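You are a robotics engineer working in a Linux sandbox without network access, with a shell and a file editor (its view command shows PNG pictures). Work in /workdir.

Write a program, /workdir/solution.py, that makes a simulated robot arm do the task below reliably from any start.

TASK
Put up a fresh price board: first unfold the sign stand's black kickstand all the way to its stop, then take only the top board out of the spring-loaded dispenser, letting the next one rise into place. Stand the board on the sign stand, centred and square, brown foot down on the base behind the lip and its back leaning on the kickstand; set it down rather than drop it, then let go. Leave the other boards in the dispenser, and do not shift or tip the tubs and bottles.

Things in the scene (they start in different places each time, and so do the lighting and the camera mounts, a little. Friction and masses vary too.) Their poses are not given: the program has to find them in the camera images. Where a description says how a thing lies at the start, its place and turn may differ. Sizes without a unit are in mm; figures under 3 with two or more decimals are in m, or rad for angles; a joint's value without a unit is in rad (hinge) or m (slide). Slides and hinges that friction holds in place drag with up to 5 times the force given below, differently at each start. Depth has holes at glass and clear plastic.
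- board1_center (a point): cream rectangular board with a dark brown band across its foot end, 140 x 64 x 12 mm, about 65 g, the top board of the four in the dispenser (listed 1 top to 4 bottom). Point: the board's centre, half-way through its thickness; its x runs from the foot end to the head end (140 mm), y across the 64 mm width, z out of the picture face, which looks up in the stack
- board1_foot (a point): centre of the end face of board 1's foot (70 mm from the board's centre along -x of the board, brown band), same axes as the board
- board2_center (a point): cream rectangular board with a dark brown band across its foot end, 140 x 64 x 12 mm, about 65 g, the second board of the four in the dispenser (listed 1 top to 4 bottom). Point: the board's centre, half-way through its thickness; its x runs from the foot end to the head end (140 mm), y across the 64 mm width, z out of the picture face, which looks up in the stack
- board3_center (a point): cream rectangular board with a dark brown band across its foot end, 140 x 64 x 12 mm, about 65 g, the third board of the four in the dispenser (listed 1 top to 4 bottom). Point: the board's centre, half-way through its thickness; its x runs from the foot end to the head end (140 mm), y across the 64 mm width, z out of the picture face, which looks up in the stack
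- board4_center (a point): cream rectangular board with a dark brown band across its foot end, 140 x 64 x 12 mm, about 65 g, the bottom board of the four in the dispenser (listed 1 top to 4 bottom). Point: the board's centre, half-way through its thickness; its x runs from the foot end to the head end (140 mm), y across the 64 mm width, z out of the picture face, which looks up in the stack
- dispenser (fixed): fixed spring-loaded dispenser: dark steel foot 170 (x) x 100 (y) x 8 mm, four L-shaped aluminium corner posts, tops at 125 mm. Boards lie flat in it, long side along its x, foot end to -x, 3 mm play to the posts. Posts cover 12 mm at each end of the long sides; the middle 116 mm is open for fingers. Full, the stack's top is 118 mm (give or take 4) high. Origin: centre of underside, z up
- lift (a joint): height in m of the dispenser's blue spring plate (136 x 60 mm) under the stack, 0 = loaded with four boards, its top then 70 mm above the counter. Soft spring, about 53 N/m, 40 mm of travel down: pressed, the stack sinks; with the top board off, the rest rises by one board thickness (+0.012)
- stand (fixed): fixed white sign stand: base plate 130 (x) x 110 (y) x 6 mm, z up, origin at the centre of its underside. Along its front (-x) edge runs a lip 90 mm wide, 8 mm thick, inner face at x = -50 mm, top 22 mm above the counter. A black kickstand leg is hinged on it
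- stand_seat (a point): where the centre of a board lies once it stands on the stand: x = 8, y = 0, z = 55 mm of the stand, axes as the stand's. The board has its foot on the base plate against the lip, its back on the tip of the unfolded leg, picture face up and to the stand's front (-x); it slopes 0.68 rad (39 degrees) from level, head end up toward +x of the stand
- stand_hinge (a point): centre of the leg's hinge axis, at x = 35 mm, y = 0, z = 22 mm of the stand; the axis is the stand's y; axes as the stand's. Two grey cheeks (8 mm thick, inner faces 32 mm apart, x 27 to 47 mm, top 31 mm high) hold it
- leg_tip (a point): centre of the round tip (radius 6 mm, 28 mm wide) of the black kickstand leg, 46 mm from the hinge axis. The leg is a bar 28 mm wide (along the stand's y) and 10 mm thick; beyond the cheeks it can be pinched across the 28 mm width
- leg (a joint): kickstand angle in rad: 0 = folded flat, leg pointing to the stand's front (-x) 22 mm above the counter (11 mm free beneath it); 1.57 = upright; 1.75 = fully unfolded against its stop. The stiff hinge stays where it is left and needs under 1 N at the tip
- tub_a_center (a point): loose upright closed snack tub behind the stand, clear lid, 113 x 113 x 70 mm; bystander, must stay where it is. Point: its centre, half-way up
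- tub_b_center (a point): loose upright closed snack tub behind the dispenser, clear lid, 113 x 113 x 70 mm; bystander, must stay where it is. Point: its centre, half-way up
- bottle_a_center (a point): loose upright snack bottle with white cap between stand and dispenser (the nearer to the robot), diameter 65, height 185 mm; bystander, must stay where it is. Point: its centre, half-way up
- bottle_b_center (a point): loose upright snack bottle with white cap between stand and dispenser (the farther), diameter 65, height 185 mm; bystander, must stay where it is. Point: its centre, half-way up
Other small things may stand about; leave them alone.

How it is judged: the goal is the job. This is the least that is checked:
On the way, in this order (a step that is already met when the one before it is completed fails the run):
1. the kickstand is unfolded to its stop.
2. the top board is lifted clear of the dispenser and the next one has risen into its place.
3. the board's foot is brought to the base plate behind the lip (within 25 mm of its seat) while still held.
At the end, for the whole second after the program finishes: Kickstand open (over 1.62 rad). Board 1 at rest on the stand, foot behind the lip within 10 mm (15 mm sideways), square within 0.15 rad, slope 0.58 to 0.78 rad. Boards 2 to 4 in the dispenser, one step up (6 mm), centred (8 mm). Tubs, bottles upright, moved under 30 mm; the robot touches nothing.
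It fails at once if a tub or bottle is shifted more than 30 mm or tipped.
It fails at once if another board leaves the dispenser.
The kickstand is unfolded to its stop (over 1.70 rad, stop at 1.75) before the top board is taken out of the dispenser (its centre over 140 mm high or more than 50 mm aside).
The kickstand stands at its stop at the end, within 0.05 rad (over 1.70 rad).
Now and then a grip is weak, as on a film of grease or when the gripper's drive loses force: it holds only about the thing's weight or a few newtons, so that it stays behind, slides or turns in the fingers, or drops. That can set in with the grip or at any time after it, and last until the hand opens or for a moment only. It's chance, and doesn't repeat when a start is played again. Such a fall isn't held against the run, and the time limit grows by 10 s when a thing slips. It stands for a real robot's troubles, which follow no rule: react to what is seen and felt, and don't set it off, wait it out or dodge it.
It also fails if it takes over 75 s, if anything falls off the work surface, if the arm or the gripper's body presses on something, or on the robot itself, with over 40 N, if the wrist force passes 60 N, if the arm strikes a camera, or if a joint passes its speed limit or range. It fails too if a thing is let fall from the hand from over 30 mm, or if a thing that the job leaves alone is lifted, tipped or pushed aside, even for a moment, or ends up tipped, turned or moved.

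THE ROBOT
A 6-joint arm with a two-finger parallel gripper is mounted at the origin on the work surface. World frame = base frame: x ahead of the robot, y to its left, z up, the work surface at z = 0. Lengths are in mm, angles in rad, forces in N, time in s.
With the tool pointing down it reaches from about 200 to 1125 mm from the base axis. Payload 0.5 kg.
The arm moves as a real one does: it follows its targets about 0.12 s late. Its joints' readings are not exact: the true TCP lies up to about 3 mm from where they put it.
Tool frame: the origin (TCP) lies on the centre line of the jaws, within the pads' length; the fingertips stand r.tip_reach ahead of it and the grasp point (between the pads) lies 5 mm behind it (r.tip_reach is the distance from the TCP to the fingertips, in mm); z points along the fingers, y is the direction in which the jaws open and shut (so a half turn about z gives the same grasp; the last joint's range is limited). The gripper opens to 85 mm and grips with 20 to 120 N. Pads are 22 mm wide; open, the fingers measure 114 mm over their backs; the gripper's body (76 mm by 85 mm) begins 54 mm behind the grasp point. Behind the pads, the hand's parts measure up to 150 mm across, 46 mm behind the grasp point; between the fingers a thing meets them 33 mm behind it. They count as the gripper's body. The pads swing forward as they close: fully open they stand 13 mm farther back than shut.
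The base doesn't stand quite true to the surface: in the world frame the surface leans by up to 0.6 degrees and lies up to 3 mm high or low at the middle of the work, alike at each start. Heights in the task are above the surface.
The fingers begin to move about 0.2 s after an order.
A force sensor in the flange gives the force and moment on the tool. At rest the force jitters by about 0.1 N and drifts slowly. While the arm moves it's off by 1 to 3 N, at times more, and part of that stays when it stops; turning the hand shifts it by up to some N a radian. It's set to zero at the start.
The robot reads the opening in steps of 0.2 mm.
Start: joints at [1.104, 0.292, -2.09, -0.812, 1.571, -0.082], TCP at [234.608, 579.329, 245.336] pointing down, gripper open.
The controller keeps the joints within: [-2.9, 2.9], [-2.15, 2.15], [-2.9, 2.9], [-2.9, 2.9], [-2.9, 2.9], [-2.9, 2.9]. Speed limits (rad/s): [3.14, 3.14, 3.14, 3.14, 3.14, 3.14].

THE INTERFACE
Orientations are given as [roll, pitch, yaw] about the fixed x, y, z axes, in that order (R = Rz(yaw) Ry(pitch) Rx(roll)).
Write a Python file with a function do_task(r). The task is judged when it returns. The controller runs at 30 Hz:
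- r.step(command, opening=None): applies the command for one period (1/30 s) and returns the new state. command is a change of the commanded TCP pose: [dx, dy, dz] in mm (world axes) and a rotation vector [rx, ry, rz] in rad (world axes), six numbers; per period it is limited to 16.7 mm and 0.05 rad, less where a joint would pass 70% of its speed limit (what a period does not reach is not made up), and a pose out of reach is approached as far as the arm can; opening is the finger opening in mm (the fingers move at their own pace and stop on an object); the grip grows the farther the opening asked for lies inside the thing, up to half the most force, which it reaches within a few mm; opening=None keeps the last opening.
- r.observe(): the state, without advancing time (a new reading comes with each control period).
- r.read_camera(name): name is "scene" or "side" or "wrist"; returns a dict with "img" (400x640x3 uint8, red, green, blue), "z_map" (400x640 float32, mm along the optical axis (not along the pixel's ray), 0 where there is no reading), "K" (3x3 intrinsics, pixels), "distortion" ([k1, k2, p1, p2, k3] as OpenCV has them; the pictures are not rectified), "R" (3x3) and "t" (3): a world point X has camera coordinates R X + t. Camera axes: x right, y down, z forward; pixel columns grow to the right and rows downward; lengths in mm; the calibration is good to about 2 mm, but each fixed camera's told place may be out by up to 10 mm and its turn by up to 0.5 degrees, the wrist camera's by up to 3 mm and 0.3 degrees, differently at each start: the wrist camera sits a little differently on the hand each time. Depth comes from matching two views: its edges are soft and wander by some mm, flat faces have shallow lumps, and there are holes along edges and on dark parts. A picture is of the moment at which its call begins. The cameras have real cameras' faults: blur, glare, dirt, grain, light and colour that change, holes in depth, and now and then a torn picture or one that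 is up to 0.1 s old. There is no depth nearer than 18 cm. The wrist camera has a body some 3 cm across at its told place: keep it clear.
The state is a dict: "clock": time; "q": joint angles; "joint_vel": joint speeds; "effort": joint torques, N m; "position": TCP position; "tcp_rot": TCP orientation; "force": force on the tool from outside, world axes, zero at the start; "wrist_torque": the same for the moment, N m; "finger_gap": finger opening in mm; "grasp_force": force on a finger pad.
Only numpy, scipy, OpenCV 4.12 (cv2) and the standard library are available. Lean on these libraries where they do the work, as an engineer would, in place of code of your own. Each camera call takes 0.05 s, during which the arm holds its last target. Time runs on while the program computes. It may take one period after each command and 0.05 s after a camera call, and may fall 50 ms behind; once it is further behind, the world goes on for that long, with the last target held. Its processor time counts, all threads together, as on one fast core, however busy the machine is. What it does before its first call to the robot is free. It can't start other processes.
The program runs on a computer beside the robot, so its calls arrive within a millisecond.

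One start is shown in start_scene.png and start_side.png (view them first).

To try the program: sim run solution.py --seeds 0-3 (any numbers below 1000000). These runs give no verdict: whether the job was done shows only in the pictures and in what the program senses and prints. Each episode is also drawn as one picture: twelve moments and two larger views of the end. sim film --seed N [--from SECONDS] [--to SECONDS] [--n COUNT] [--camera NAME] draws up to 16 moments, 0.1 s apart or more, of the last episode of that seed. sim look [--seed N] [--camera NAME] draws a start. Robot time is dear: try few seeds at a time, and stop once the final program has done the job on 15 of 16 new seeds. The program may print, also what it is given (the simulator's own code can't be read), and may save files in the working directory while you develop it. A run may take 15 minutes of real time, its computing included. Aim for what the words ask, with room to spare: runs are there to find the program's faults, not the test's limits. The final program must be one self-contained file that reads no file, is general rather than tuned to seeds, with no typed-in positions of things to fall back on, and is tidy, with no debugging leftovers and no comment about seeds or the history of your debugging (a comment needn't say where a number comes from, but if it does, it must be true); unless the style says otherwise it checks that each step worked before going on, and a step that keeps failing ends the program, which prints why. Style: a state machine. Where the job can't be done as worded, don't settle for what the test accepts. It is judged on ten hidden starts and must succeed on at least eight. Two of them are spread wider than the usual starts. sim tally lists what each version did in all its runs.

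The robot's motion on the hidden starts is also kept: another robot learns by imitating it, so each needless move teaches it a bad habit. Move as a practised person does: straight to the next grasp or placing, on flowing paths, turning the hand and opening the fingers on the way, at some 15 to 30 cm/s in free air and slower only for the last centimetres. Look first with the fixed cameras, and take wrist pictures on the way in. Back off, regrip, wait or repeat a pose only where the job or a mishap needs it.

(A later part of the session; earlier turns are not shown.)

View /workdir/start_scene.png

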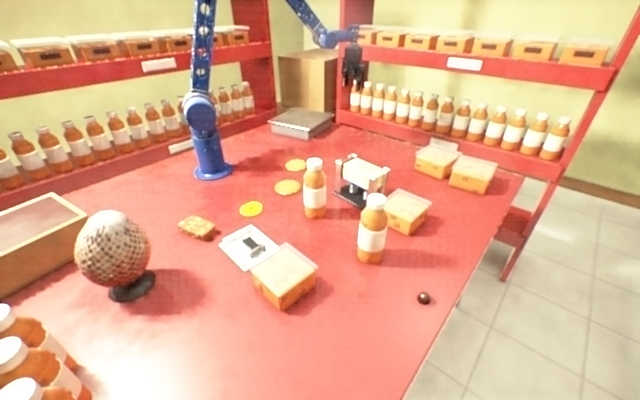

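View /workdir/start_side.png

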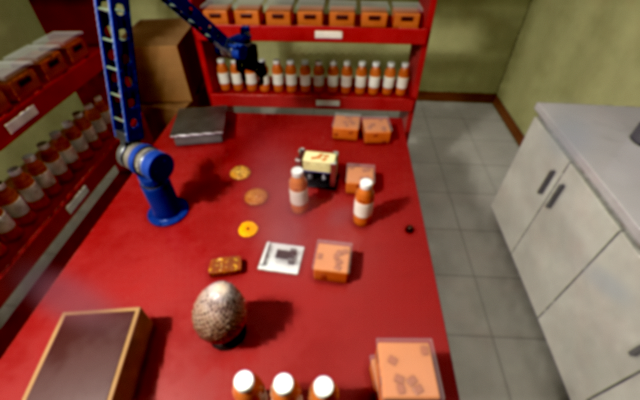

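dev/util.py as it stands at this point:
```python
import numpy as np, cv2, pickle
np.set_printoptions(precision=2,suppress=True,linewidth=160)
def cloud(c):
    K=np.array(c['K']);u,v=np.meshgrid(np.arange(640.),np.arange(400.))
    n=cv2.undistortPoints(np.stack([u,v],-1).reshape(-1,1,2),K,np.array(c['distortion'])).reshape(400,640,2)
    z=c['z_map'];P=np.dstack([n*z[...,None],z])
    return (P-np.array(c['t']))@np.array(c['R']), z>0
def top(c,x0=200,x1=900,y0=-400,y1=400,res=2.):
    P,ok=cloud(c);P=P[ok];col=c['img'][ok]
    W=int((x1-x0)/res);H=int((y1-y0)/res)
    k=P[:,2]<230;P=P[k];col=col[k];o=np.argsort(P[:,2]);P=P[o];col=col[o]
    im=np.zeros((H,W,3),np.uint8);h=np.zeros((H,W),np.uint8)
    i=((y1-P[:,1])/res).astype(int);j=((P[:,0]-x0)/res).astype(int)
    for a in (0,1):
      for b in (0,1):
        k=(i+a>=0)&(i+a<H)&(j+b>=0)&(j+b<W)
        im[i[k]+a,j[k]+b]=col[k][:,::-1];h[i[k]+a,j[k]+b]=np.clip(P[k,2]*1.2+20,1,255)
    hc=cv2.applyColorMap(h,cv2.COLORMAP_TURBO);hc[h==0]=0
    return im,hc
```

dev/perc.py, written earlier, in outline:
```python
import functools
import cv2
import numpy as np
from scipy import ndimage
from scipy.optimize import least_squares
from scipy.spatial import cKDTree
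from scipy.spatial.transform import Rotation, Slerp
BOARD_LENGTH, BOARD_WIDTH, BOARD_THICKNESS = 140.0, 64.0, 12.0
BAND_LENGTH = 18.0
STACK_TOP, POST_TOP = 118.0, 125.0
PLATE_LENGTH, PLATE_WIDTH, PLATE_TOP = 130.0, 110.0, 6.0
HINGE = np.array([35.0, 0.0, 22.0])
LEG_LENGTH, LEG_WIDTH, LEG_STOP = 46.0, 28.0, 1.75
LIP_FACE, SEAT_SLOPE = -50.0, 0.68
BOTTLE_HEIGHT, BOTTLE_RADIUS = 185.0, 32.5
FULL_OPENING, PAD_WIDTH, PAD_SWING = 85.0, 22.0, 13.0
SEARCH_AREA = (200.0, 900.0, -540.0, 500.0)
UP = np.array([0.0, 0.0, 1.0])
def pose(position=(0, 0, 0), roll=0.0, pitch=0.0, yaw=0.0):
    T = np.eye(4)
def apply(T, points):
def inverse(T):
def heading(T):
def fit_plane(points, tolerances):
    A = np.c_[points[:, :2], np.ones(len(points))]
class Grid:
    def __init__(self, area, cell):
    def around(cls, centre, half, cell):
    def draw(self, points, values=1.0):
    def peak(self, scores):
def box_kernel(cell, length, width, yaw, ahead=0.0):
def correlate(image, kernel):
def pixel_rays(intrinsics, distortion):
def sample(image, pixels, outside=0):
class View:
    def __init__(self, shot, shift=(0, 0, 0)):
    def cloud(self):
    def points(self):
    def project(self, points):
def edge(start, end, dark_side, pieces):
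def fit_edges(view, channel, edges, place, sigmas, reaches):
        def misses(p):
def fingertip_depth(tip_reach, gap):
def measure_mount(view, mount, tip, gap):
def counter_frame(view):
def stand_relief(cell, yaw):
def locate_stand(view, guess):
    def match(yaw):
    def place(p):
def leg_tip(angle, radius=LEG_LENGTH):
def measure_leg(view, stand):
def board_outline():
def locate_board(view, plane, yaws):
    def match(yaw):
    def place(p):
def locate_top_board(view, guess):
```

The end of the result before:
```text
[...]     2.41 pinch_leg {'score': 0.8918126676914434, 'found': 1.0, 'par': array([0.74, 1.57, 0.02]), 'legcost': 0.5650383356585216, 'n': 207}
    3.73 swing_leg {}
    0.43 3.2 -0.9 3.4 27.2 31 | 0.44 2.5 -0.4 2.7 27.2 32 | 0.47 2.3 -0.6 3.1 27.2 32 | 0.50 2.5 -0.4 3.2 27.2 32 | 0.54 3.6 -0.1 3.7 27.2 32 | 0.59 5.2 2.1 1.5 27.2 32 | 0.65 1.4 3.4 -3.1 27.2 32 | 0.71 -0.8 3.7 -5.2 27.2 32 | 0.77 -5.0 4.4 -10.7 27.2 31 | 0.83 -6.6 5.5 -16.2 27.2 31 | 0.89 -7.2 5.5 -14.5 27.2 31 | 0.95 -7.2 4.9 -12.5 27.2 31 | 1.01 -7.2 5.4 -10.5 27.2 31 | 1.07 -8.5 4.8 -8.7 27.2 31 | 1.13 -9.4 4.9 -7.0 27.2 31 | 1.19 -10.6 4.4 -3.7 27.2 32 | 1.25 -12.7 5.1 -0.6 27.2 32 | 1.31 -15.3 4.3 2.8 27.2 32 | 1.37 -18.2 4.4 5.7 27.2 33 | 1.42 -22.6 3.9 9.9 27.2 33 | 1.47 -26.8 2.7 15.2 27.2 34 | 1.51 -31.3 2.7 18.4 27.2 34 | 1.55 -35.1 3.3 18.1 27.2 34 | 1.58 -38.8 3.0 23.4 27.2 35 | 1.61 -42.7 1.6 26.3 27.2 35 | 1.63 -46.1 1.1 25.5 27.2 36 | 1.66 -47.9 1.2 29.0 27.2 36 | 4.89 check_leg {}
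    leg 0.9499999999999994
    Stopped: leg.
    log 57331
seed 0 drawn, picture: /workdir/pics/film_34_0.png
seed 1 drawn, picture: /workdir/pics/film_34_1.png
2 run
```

```bash
cd /workdir; sim film --seed 1 --from 3.4 --to 5.4 --n 12 --camera wrist; cd dev; cat > t4.py <<'E'
from util import *
from perc import *
import sys
log,pics=pickle.load(open(f'run_{sys.argv[1]}.pkl','rb'))
S=pose([float(v) for v in sys.argv[2:5]],yaw=float(sys.argv[5]))
for c,op,s in log:
    if float(sys.argv[6])<s['clock']<float(sys.argv[7]):
        p=apply(inverse(S),s['position'])-HINGE+(0,0,-4.5)
        print(f"{s['clock']:.2f}",p,f"r {np.hypot(p[0],p[2]):.1f} a {np.arctan2(p[2],-p[0]):.2f}",s['force']@S[:3,:3],s['wrist_torque']@S[:3,:3],round(s['finger_gap'],1),round(s['grasp_force']),op,round(s['tcp_rot'][1],3))
E
python3 t4.py 57331 474.83 163.51 -0.15 -0.053 3.2 5.2;python3 t4.py 46230 511.67 -109.37 1.01 0.137 4.4 6.7
```

```text
picture: /workdir/pics/part_1_1.png
3.23 [-38.82   1.68  40.69] r 56.2 a 0.81 [-7.51 -0.16 -1.31] [-0.    0.03 -0.05] 46.1 0 46.0 0.005
3.26 [-38.94   1.63  35.88] r 52.9 a 0.74 [-8.01  0.   -0.9 ] [-0.01  0.03 -0.05] 46.1 0 46.0 0.005
3.29 [-39.02   1.59  31.84] r 50.4 a 0.68 [-8.1   0.29 -1.03] [-0.01  0.03 -0.06] 46.1 0 46.0 0.006
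3.33 [-39.06   1.57  28.54] r 48.4 a 0.63 [-8.98 -0.08 -0.6 ] [-0.01  0.03 -0.05] 46.1 0 46.0 0.006
3.36 [-39.03   1.56  25.85] r 46.8 a 0.59 [-9.69 -0.42 -0.41] [-0.    0.04 -0.05] 46.1 0 46.0 0.006
3.39 [-38.98   1.54  23.7 ] r 45.6 a 0.55 [-8.46 -0.93 -0.14] [-0.01  0.03 -0.05] 46.1 0 46.0 0.006
3.42 [-38.88   1.52  22.04] r 44.7 a 0.52 [-8.    0.05  0.09] [ 0.01  0.04 -0.04] 46.1 0 26.5 0.005
3.46 [-38.82   1.49  20.81] r 44.0 a 0.49 [-8.68 -0.73  0.39] [ 0.    0.04 -0.05] 46.1 0 26.5 0.005
3.49 [-38.79   1.45  20.  ] r 43.6 a 0.48 [-8.4  -0.63 -0.51] [ 0.01  0.04 -0.04] 46.1 0 26.5 0.005
3.52 [-38.74   1.41  19.55] r 43.4 a 0.47 [-8.74 -0.29 -0.08] [-0.    0.04 -0.04] 46.1 0 26.5 0.005
3.56 [-38.67   1.39  19.35] r 43.2 a 0.46 [-8.32 -0.35 -0.21] [-0.    0.04 -0.05] 46.1 0 26.5 0.005
3.59 [-38.59   1.38  19.31] r 43.2 a 0.46 [-8.27 -0.05 -0.27] [ 0.01  0.05 -0.04] 46.1 0 26.5 0.004
3.62 [-38.53   1.35  19.33] r 43.1 a 0.47 [-8.21 -0.29 -0.16] [-0.    0.04 -0.05] 42.5 0 26.5 0.004
3.66 [-38.48   1.34  19.38] r 43.1 a 0.47 [-8.44 -0.38 -0.3 ] [ 0.    0.04 -0.05] 37.6 0 26.5 0.004
3.69 [-38.42   1.32  19.39] r 43.0 a 0.47 [-8.42 -0.4  -0.1 ] [-0.    0.03 -0.04] 32.8 0 26.5 0.004
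3.73 [-38.37   0.99  19.39] r 43.0 a 0.47 [-9.78 -4.58  4.24] [-1.04  0.57 -0.12] 27.9 3 26.5 0.003
3.76 [-38.47   0.88  19.42] r 43.1 a 0.47 [-10.14  -1.23   4.09] [-0.26  0.26 -0.1 ] 27.2 31 26.5 0.003
3.79 [-38.47   0.88  19.44] r 43.1 a 0.47 [-9.81 -0.74  3.14] [-0.22  0.21 -0.09] 27.2 32 26.5 0.003
3.83 [-38.49   0.86  19.42] r 43.1 a 0.47 [-10.16  -0.85   3.16] [-0.2   0.31 -0.08] 27.2 32 26.5 0.003
3.86 [-38.46   0.86  19.43] r 43.1 a 0.47 [-10.1   -0.66   3.43] [-0.17  0.3  -0.08] 27.2 32 26.5 0.003
3.89 [-38.47   0.86  19.4 ] r 43.1 a 0.47 [-9.76 -0.43  4.75] [-0.09  0.2  -0.07] 27.2 32 26.5 0.003
3.92 [-38.53   0.8   19.28] r 43.1 a 0.46 [-6.87  1.77  4.9 ] [ 0.38 -0.46 -0.01] 27.2 32 26.5 0.005
3.96 [-38.51   0.79  19.41] r 43.1 a 0.47 [-5.12  3.06 -0.99] [ 0.61 -0.88  0.01] 27.2 32 26.5 0.007
3.99 [-38.3    0.78  19.84] r 43.1 a 0.48 [-4.93  3.37 -4.27] [ 0.72 -0.83  0.02] 27.2 32 26.5 0.011
4.03 [-38.     0.77  20.51] r 43.2 a 0.49 [ -4.01   4.01 -11.28] [ 0.9  -0.88  0.03] 27.2 31 26.5 0.015
4.06 [-37.63   0.75  21.22] r 43.2 a 0.51 [ -2.05   5.01 -16.64] [ 1.05 -0.85  0.01] 27.2 31 26.5 0.019
4.09 [-37.17   0.7   22.09] r 43.2 a 0.54 [ -4.64   5.03 -16.02] [ 1.03 -0.4  -0.05] 27.2 31 26.5 0.022
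4.12 [-36.56   0.67  23.13] r 43.3 a 0.56 [ -6.79   4.49 -14.64] [ 1.03 -0.04 -0.08] 27.2 31 26.5 0.025
4.16 [-35.88   0.67  24.22] r 43.3 a 0.59 [ -8.72   4.97 -13.09] [ 1.04  0.35 -0.1 ] 27.2 31 26.5 0.027
4.19 [-35.17   0.66  25.23] r 43.3 a 0.62 [-11.53   4.38 -12.06] [ 1.01  0.81 -0.11] 27.2 31 26.5 0.03
4.22 [-34.45   0.65  26.17] r 43.3 a 0.65 [-13.71   4.45 -10.75] [ 1.    1.31 -0.13] 27.2 31 26.5 0.032
4.26 [-33.71   0.66  27.02] r 43.2 a 0.68 [-16.74   3.99  -7.86] [ 0.96  1.88 -0.12] 27.2 32 26.5 0.035
4.29 [-33.03   0.66  27.74] r 43.1 a 0.70 [-20.18   4.73  -5.06] [ 0.93  2.51 -0.14] 27.2 32 26.5 0.038
4.33 [-32.38   0.66  28.36] r 43.0 a 0.72 [-23.97   3.99  -1.81] [ 0.86  3.25 -0.15] 27.2 32 26.5 0.041
4.36 [-31.78   0.66  28.87] r 42.9 a 0.74 [-27.43   4.05   1.31] [ 0.8   3.92 -0.16] 27.2 33 26.5 0.044
4.39 [-31.25   0.67  29.26] r 42.8 a 0.75 [-32.39   3.58   5.68] [ 0.73  4.76 -0.19] 27.2 33 26.5 0.047
4.42 [-30.76   0.69  29.59] r 42.7 a 0.77 [-36.79   2.46  11.7 ] [ 0.64  5.8  -0.19] 27.2 34 26.5 0.05
4.46 [-30.35   0.68  29.82] r 42.5 a 0.78 [-41.04   2.46  15.72] [ 0.55  6.6  -0.21] 27.2 34 26.5 0.053
4.49 [-30.18   0.67  29.91] r 42.5 a 0.78 [-44.1    3.1   16.56] [ 0.58  7.08 -0.2 ] 27.2 34 26.5 0.056
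4.53 [-29.76   0.71  30.1 ] r 42.3 a 0.79 [-47.21   2.88  23.07] [ 0.42  7.91 -0.24] 27.2 35 26.5 0.058
4.56 [-29.31   0.73  30.31] r 42.2 a 0.80 [-50.28   1.51  27.33] [ 0.31  8.48 -0.21] 27.2 35 26.5 0.06
4.59 [-28.87   0.71  30.5 ] r 42.0 a 0.81 [-52.99   1.01  27.79] [ 0.24  8.83 -0.23] 27.2 36 26.5 0.061
4.62 [-28.22   0.75  30.78] r 41.8 a 0.83 [-53.85   1.16  32.55] [ 0.16  9.22 -0.24] 27.2 36 26.5 0.062
4.66 [-27.26   0.8   31.19] r 41.4 a 0.85 [-53.61  -0.6   33.65] [-0.05  9.21 -0.23] 27.2 36 46.0 0.061
4.69 [-25.98   0.84  31.78] r 41.0 a 0.89 [-49.63  -2.07  30.82] [-0.31  8.49 -0.2 ] 27.2 36 46.0 0.06
4.72 [-24.54   0.87  32.46] r 40.7 a 0.92 [-46.32  -2.89  29.55] [-0.54  7.78 -0.17] 27.2 36 46.0 0.057
4.76 [-23.09   0.88  33.1 ] r 40.4 a 0.96 [-43.43  -3.11  28.26] [-0.49  7.28 -0.16] 27.2 36 46.0 0.055
4.79 [-21.71   0.91  33.68] r 40.1 a 1.00 [-42.47  -2.72  28.14] [-0.48  6.94 -0.14] 27.2 36 46.0 0.052
4.83 [-20.47   0.9   34.17] r 39.8 a 1.03 [-39.84  -2.05  26.67] [-0.46  6.57 -0.14] 27.2 36 46.0 0.05
4.86 [-15.54   0.19  35.56] r 38.8 a 1.16 [-6.21 -0.32 -1.78] [-0.05 -0.14 -0.04] 30.8 0 46.0 0.041
4.89 [-9.42  0.83 38.11] r 39.3 a 1.33 [-7.39  0.27  0.83] [ 0.07 -0.04 -0.04] 35.5 0 46.0 0.028
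4.92 [-5.14  1.41 39.72] r 40.1 a 1.44 [-8.65 -0.43  0.26] [-0.    0.   -0.04] 40.5 0 46.0 0.021
4.96 [-2.55  1.64 40.56] r 40.6 a 1.51 [-8.52 -1.31 -0.16] [-0.   -0.03 -0.05] 45.0 0 46.0 0.018
4.99 [-1.01  1.68 41.24] r 41.2 a 1.55 [-8.58 -0.81  0.13] [ 0.01  0.   -0.05] 45.9 0 46.0 0.015
5.03 [ 0.03  1.58 42.26] r 42.3 a 1.57 [-8.61 -0.73 -0.03] [-0.    0.02 -0.05] 45.9 0 46.0 0.013
5.06 [ 0.57  1.47 43.52] r 43.5 a 1.58 [-9.23 -0.32 -0.14] [-0.    0.03 -0.05] 46.1 0 46.0 0.012
5.09 [ 0.74  1.34 45.15] r 45.2 a 1.59 [-8.96 -0.31 -0.29] [ 0.    0.03 -0.04] 46.1 0 46.0 0.012
5.12 [ 0.8   1.22 47.48] r 47.5 a 1.59 [-8.19 -0.81 -0.36] [-0.    0.03 -0.04] 46.1 0 46.0 0.013
5.16 [ 0.9   1.17 50.66] r 50.7 a 1.59 [-8.82 -1.43 -0.6 ] [-0.    0.04 -0.05] 46.1 0 46.0 0.013
5.19 [ 1.06  1.15 54.75] r 54.8 a 1.59 [-8.44 -0.77  0.23] [-0.    0.04 -0.05] 46.1 0 46.0 0.013
4.42 [-40.03   0.57   9.83] r 41.2 a 0.24 [ 7.13 -8.17 -0.41] [-0.28 -0.25 -0.09] 46.1 0 26.5 0.006
4.46 [-40.27   0.61   9.29] r 41.3 a 0.23 [ 7.81 -8.29 -0.31] [-0.28 -0.25 -0.09] 46.1 0 26.5 0.006
4.49 [-40.44   0.65   9.04] r 41.4 a 0.22 [ 7.53 -8.14 -0.22] [-0.28 -0.25 -0.09] 46.1 0 26.5 0.006
4.53 [-40.56   0.65   8.94] r 41.5 a 0.22 [ 7.62 -8.13  0.16] [-0.29 -0.26 -0.09] 46.1 0 26.5 0.006
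4.56 [-40.65   0.64   8.92] r 41.6 a 0.22 [ 7.88 -8.19  0.04] [-0.29 -0.25 -0.09] 42.5 0 26.5 0.006
4.59 [-40.74   0.64   8.9 ] r 41.7 a 0.22 [ 7.83 -8.41 -0.02] [-0.28 -0.26 -0.09] 37.6 0 26.5 0.006
4.62 [-40.84   0.65   8.89] r 41.8 a 0.21 [ 7.42 -8.62  0.08] [-0.29 -0.25 -0.09] 32.8 0 26.5 0.006
4.66 [-40.97   0.96   8.8 ] r 41.9 a 0.21 [ 6.1  -2.98  1.73] [ 1.05  0.17 -0.05] 27.9 4 26.5 0.006
4.69 [-41.03   1.06   8.87] r 42.0 a 0.21 [ 8.9  -4.82  2.34] [ 0.46 -0.8  -0.12] 27.2 31 26.5 0.006
4.72 [-41.04   1.07   8.86] r 42.0 a 0.21 [ 8.75 -4.89  1.18] [ 0.32 -0.55 -0.15] 27.2 32 26.5 0.006
4.76 [-41.02   1.06   8.89] r 42.0 a 0.21 [ 8.22 -5.19  1.  ] [ 0.28 -0.45 -0.16] 27.2 32 26.5 0.006
4.79 [-41.01   1.08   8.89] r 42.0 a 0.21 [ 8.2  -5.22  1.31] [ 0.28 -0.47 -0.15] 27.2 32 26.5 0.006
4.83 [-41.02   1.07   8.87] r 42.0 a 0.21 [ 8.44 -5.    2.09] [ 0.28 -0.56 -0.15] 27.2 32 26.5 0.006
4.86 [-41.06   1.09   8.79] r 42.0 a 0.21 [11.57 -6.43  2.49] [ 0.05 -1.15 -0.18] 27.2 32 26.5 0.007
4.89 [-41.05   1.13   9.13] r 42.1 a 0.22 [17.49 -7.9  -3.18] [-0.31 -2.14 -0.21] 27.2 31 26.5 0.008
4.92 [-40.94   1.11   9.77] r 42.1 a 0.23 [19.89 -7.8  -9.56] [-0.34 -2.37 -0.22] 27.2 31 26.5 0.01
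4.96 [-40.82   1.09  10.55] r 42.2 a 0.25 [ 21.04  -7.31 -13.84] [-0.27 -2.48 -0.17] 27.2 31 26.5 0.013
4.99 [-40.64   1.07  11.65] r 42.3 a 0.28 [ 20.58  -6.43 -13.89] [ 0.   -2.3  -0.14] 27.2 31 26.5 0.015
5.03 [-40.38   1.06  13.  ] r 42.4 a 0.31 [ 18.82  -5.97 -14.31] [ 0.08 -2.07 -0.13] 27.2 31 26.5 0.017
5.06 [-40.02   1.09  14.5 ] r 42.6 a 0.35 [ 16.78  -7.19 -14.28] [-0.07 -1.72 -0.13] 27.2 31 26.5 0.019
5.09 [-39.59   1.14  16.01] r 42.7 a 0.38 [ 14.24  -7.53 -14.12] [-0.29 -1.32 -0.13] 27.2 31 26.5 0.022
5.12 [-39.04   1.16  17.53] r 42.8 a 0.42 [ 11.68  -7.99 -13.75] [-0.32 -1.03 -0.12] 27.2 31 26.5 0.024
5.16 [-38.45   1.19  18.97] r 42.9 a 0.46 [  9.74  -8.48 -13.61] [-0.32 -0.65 -0.1 ] 27.2 31 26.5 0.026
5.19 [-37.82   1.2   20.33] r 42.9 a 0.49 [  8.2   -9.15 -12.05] [-0.34 -0.27 -0.1 ] 27.2 31 26.5 0.028
5.22 [-37.08   1.22  21.72] r 43.0 a 0.53 [  6.06  -9.14 -10.66] [-0.37  0.35 -0.08] 27.2 31 26.5 0.031
5.26 [-36.1    1.26  23.27] r 43.0 a 0.57 [ 1.89 -9.42 -8.57] [-0.41  1.03 -0.07] 27.2 31 26.5 0.033
5.29 [-34.89   1.28  24.96] r 42.9 a 0.62 [-1.84 -9.25 -6.5 ] [-0.4   1.77 -0.09] 27.2 31 26.5 0.034
5.33 [-33.45   1.28  26.72] r 42.8 a 0.67 [-5.16 -8.55 -4.44] [-0.37  2.36 -0.07] 27.2 31 26.5 0.035
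5.36 [-31.97   1.3   28.28] r 42.7 a 0.72 [-7.71 -8.35 -0.37] [-0.36  2.84 -0.07] 27.2 32 26.5 0.036
5.39 [-30.55   1.31  29.62] r 42.6 a 0.77 [-10.98  -7.81   1.99] [-0.3   3.43 -0.07] 27.2 32 26.5 0.037
5.42 [-29.12   1.32  30.78] r 42.4 a 0.81 [-14.05  -7.99   5.9 ] [-0.24  4.04 -0.07] 27.2 32 26.5 0.038
5.46 [-27.65   1.32  31.82] r 42.2 a 0.86 [-17.39  -7.82  10.55] [-0.15  4.64 -0.07] 27.2 33 26.5 0.039
5.49 [-26.06   1.31  32.81] r 41.9 a 0.90 [-19.28  -7.61  14.98] [-0.06  5.11 -0.06] 27.2 33 26.5 0.04
5.53 [-24.2    1.3   33.84] r 41.6 a 0.95 [-21.03  -6.82  19.13] [ 0.06  5.45 -0.06] 27.2 34 26.5 0.04
5.56 [-22.     1.26  34.94] r 41.3 a 1.01 [-20.49  -5.03  21.87] [ 0.31  5.43 -0.07] 27.2 34 26.5 0.039
5.59 [-19.48   1.2   36.04] r 41.0 a 1.08 [-19.98  -2.97  22.61] [ 0.65  5.14 -0.09] 27.2 34 26.5 0.037
5.62 [-16.61   1.19  37.18] r 40.7 a 1.15 [-15.94  -2.52  20.74] [ 0.75  4.44 -0.09] 27.2 34 26.5 0.034
5.66 [-13.42   1.17  38.29] r 40.6 a 1.23 [-11.32  -2.82  18.84] [ 0.72  3.78 -0.11] 27.2 34 26.5 0.03
5.69 [-10.29   1.15  39.24] r 40.6 a 1.31 [-8.15 -3.13 16.06] [ 0.69  3.13 -0.11] 27.2 34 26.5 0.027
5.72 [-7.53  1.16 40.02] r 40.7 a 1.38 [-4.4  -4.42 10.33] [ 0.58  2.46 -0.13] 27.2 33 26.5 0.024
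5.76 [-5.36  1.19 40.57] r 40.9 a 1.44 [-2.75 -4.66  4.21] [ 0.45  1.99 -0.11] 27.2 33 26.5 0.023
5.79 [-3.73  1.21 40.95] r 41.1 a 1.48 [-1.29 -5.61  0.45] [ 0.31  1.67 -0.12] 27.2 32 26.5 0.022
5.83 [-2.55  1.24 41.22] r 41.3 a 1.51 [-0.69 -6.09 -2.92] [ 0.14  1.5  -0.12] 27.2 32 26.5 0.022
5.86 [-1.63  1.27 41.42] r 41.5 a 1.53 [ 0.09 -6.52 -5.58] [-0.01  1.33 -0.11] 27.2 32 26.5 0.022
5.89 [-0.91  1.28 41.58] r 41.6 a 1.55 [ 0.05 -7.59 -7.1 ] [-0.11  1.28 -0.11] 27.2 31 26.5 0.022
5.92 [-0.29  1.31 41.7 ] r 41.7 a 1.56 [ 0.76 -7.66 -8.78] [-0.19  1.21 -0.09] 27.2 31 26.5 0.022
5.96 [ 0.24  1.32 41.81] r 41.8 a 1.58 [  1.    -7.8  -10.94] [-0.24  1.1  -0.09] 27.2 31 26.5 0.022
5.99 [ 0.81  1.31 41.86] r 41.9 a 1.59 [ 0.37 -6.93 -8.39] [-0.15  1.25 -0.09] 27.2 31 26.5 0.022
6.03 [ 1.58  1.29 41.96] r 42.0 a 1.61 [-0.17 -6.05 -6.2 ] [ 0.05  1.34 -0.1 ] 27.2 31 26.5 0.021
6.06 [ 2.35  1.29 42.03] r 42.1 a 1.63 [-0.37 -5.92 -5.17] [ 0.14  1.42 -0.09] 27.2 31 26.5 0.021
6.09 [ 3.15  1.28 42.1 ] r 42.2 a 1.65 [-0.31 -5.43 -4.44] [ 0.2   1.43 -0.1 ] 27.2 32 26.5 0.02
6.12 [ 3.95  1.26 42.15] r 42.3 a 1.66 [-0.83 -5.19 -3.  ] [ 0.26  1.5  -0.1 ] 27.2 32 26.5 0.019
6.16 [ 4.75  1.28 42.16] r 42.4 a 1.68 [-1.07 -5.29 -2.31] [ 0.25  1.48 -0.11] 27.2 32 26.5 0.019
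6.19 [ 5.6   1.27 42.2 ] r 42.6 a 1.70 [-0.89 -5.74 -1.67] [ 0.26  1.49 -0.11] 27.2 32 26.5 0.018
6.22 [ 6.4   1.26 42.19] r 42.7 a 1.72 [-1.29 -5.84 -0.83] [ 0.29  1.53 -0.1 ] 27.2 32 26.5 0.017
6.26 [ 7.23  1.27 42.18] r 42.8 a 1.74 [-1.4  -5.35 -0.27] [ 0.32  1.53 -0.12] 27.2 32 26.5 0.016
6.29 [ 8.04  1.26 42.15] r 42.9 a 1.76 [-1.33 -5.44  0.34] [ 0.33  1.51 -0.11] 27.2 32 26.5 0.016
6.33 [ 8.83  1.23 42.1 ] r 43.0 a 1.78 [-1.23 -5.14  1.2 ] [ 0.36  1.5  -0.11] 27.2 32 26.5 0.015
6.36 [ 9.63  1.25 42.04] r 43.1 a 1.80 [-0.68 -4.93  1.04] [ 0.37  1.49 -0.13] 27.2 32 26.5 0.015
6.39 [10.44  1.24 41.98] r 43.3 a 1.81 [-0.65 -5.06  1.62] [ 0.39  1.49 -0.12] 27.2 32 26.5 0.014
6.42 [11.21  1.24 41.91] r 43.4 a 1.83 [-1.16 -4.71  1.68] [ 0.4   1.51 -0.12] 27.2 32 26.5 0.013
6.46 [11.98  1.24 41.8 ] r 43.5 a 1.85 [-0.66 -4.65  2.38] [ 0.43  1.48 -0.12] 27.2 32 26.5 0.013
6.49 [12.75  1.24 41.67] r 43.6 a 1.87 [-0.6  -4.46  2.38] [ 0.43  1.45 -0.11] 27.2 32 46.0 0.012
6.53 [13.3   1.23 41.59] r 43.7 a 1.88 [-0.4  -4.86  2.03] [ 0.42  1.43 -0.13] 27.2 32 46.0 0.012
6.56 [13.47  1.24 41.57] r 43.7 a 1.88 [-0.34 -5.08  1.82] [ 0.38  1.42 -0.13] 27.2 32 46.0 0.012
6.59 [13.47  1.23 41.57] r 43.7 a 1.88 [-0.06 -4.77  1.62] [ 0.35  1.38 -0.12] 27.2 32 46.0 0.012
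6.62 [13.46  1.25 41.57] r 43.7 a 1.88 [-0.33 -4.85  1.82] [ 0.35  1.37 -0.12] 27.2 32 46.0 0.012
6.66 [13.47  1.25 41.57] r 43.7 a 1.88 [-0.06 -4.74  1.88] [ 0.36  1.37 -0.11] 27.2 32 46.0 0.012
6.69 [14.3   0.9  41.94] r 44.3 a 1.90 [ 8.69 -8.74  0.96] [-0.31 -0.27 -0.09] 30.6 0 46.0 0.01
```

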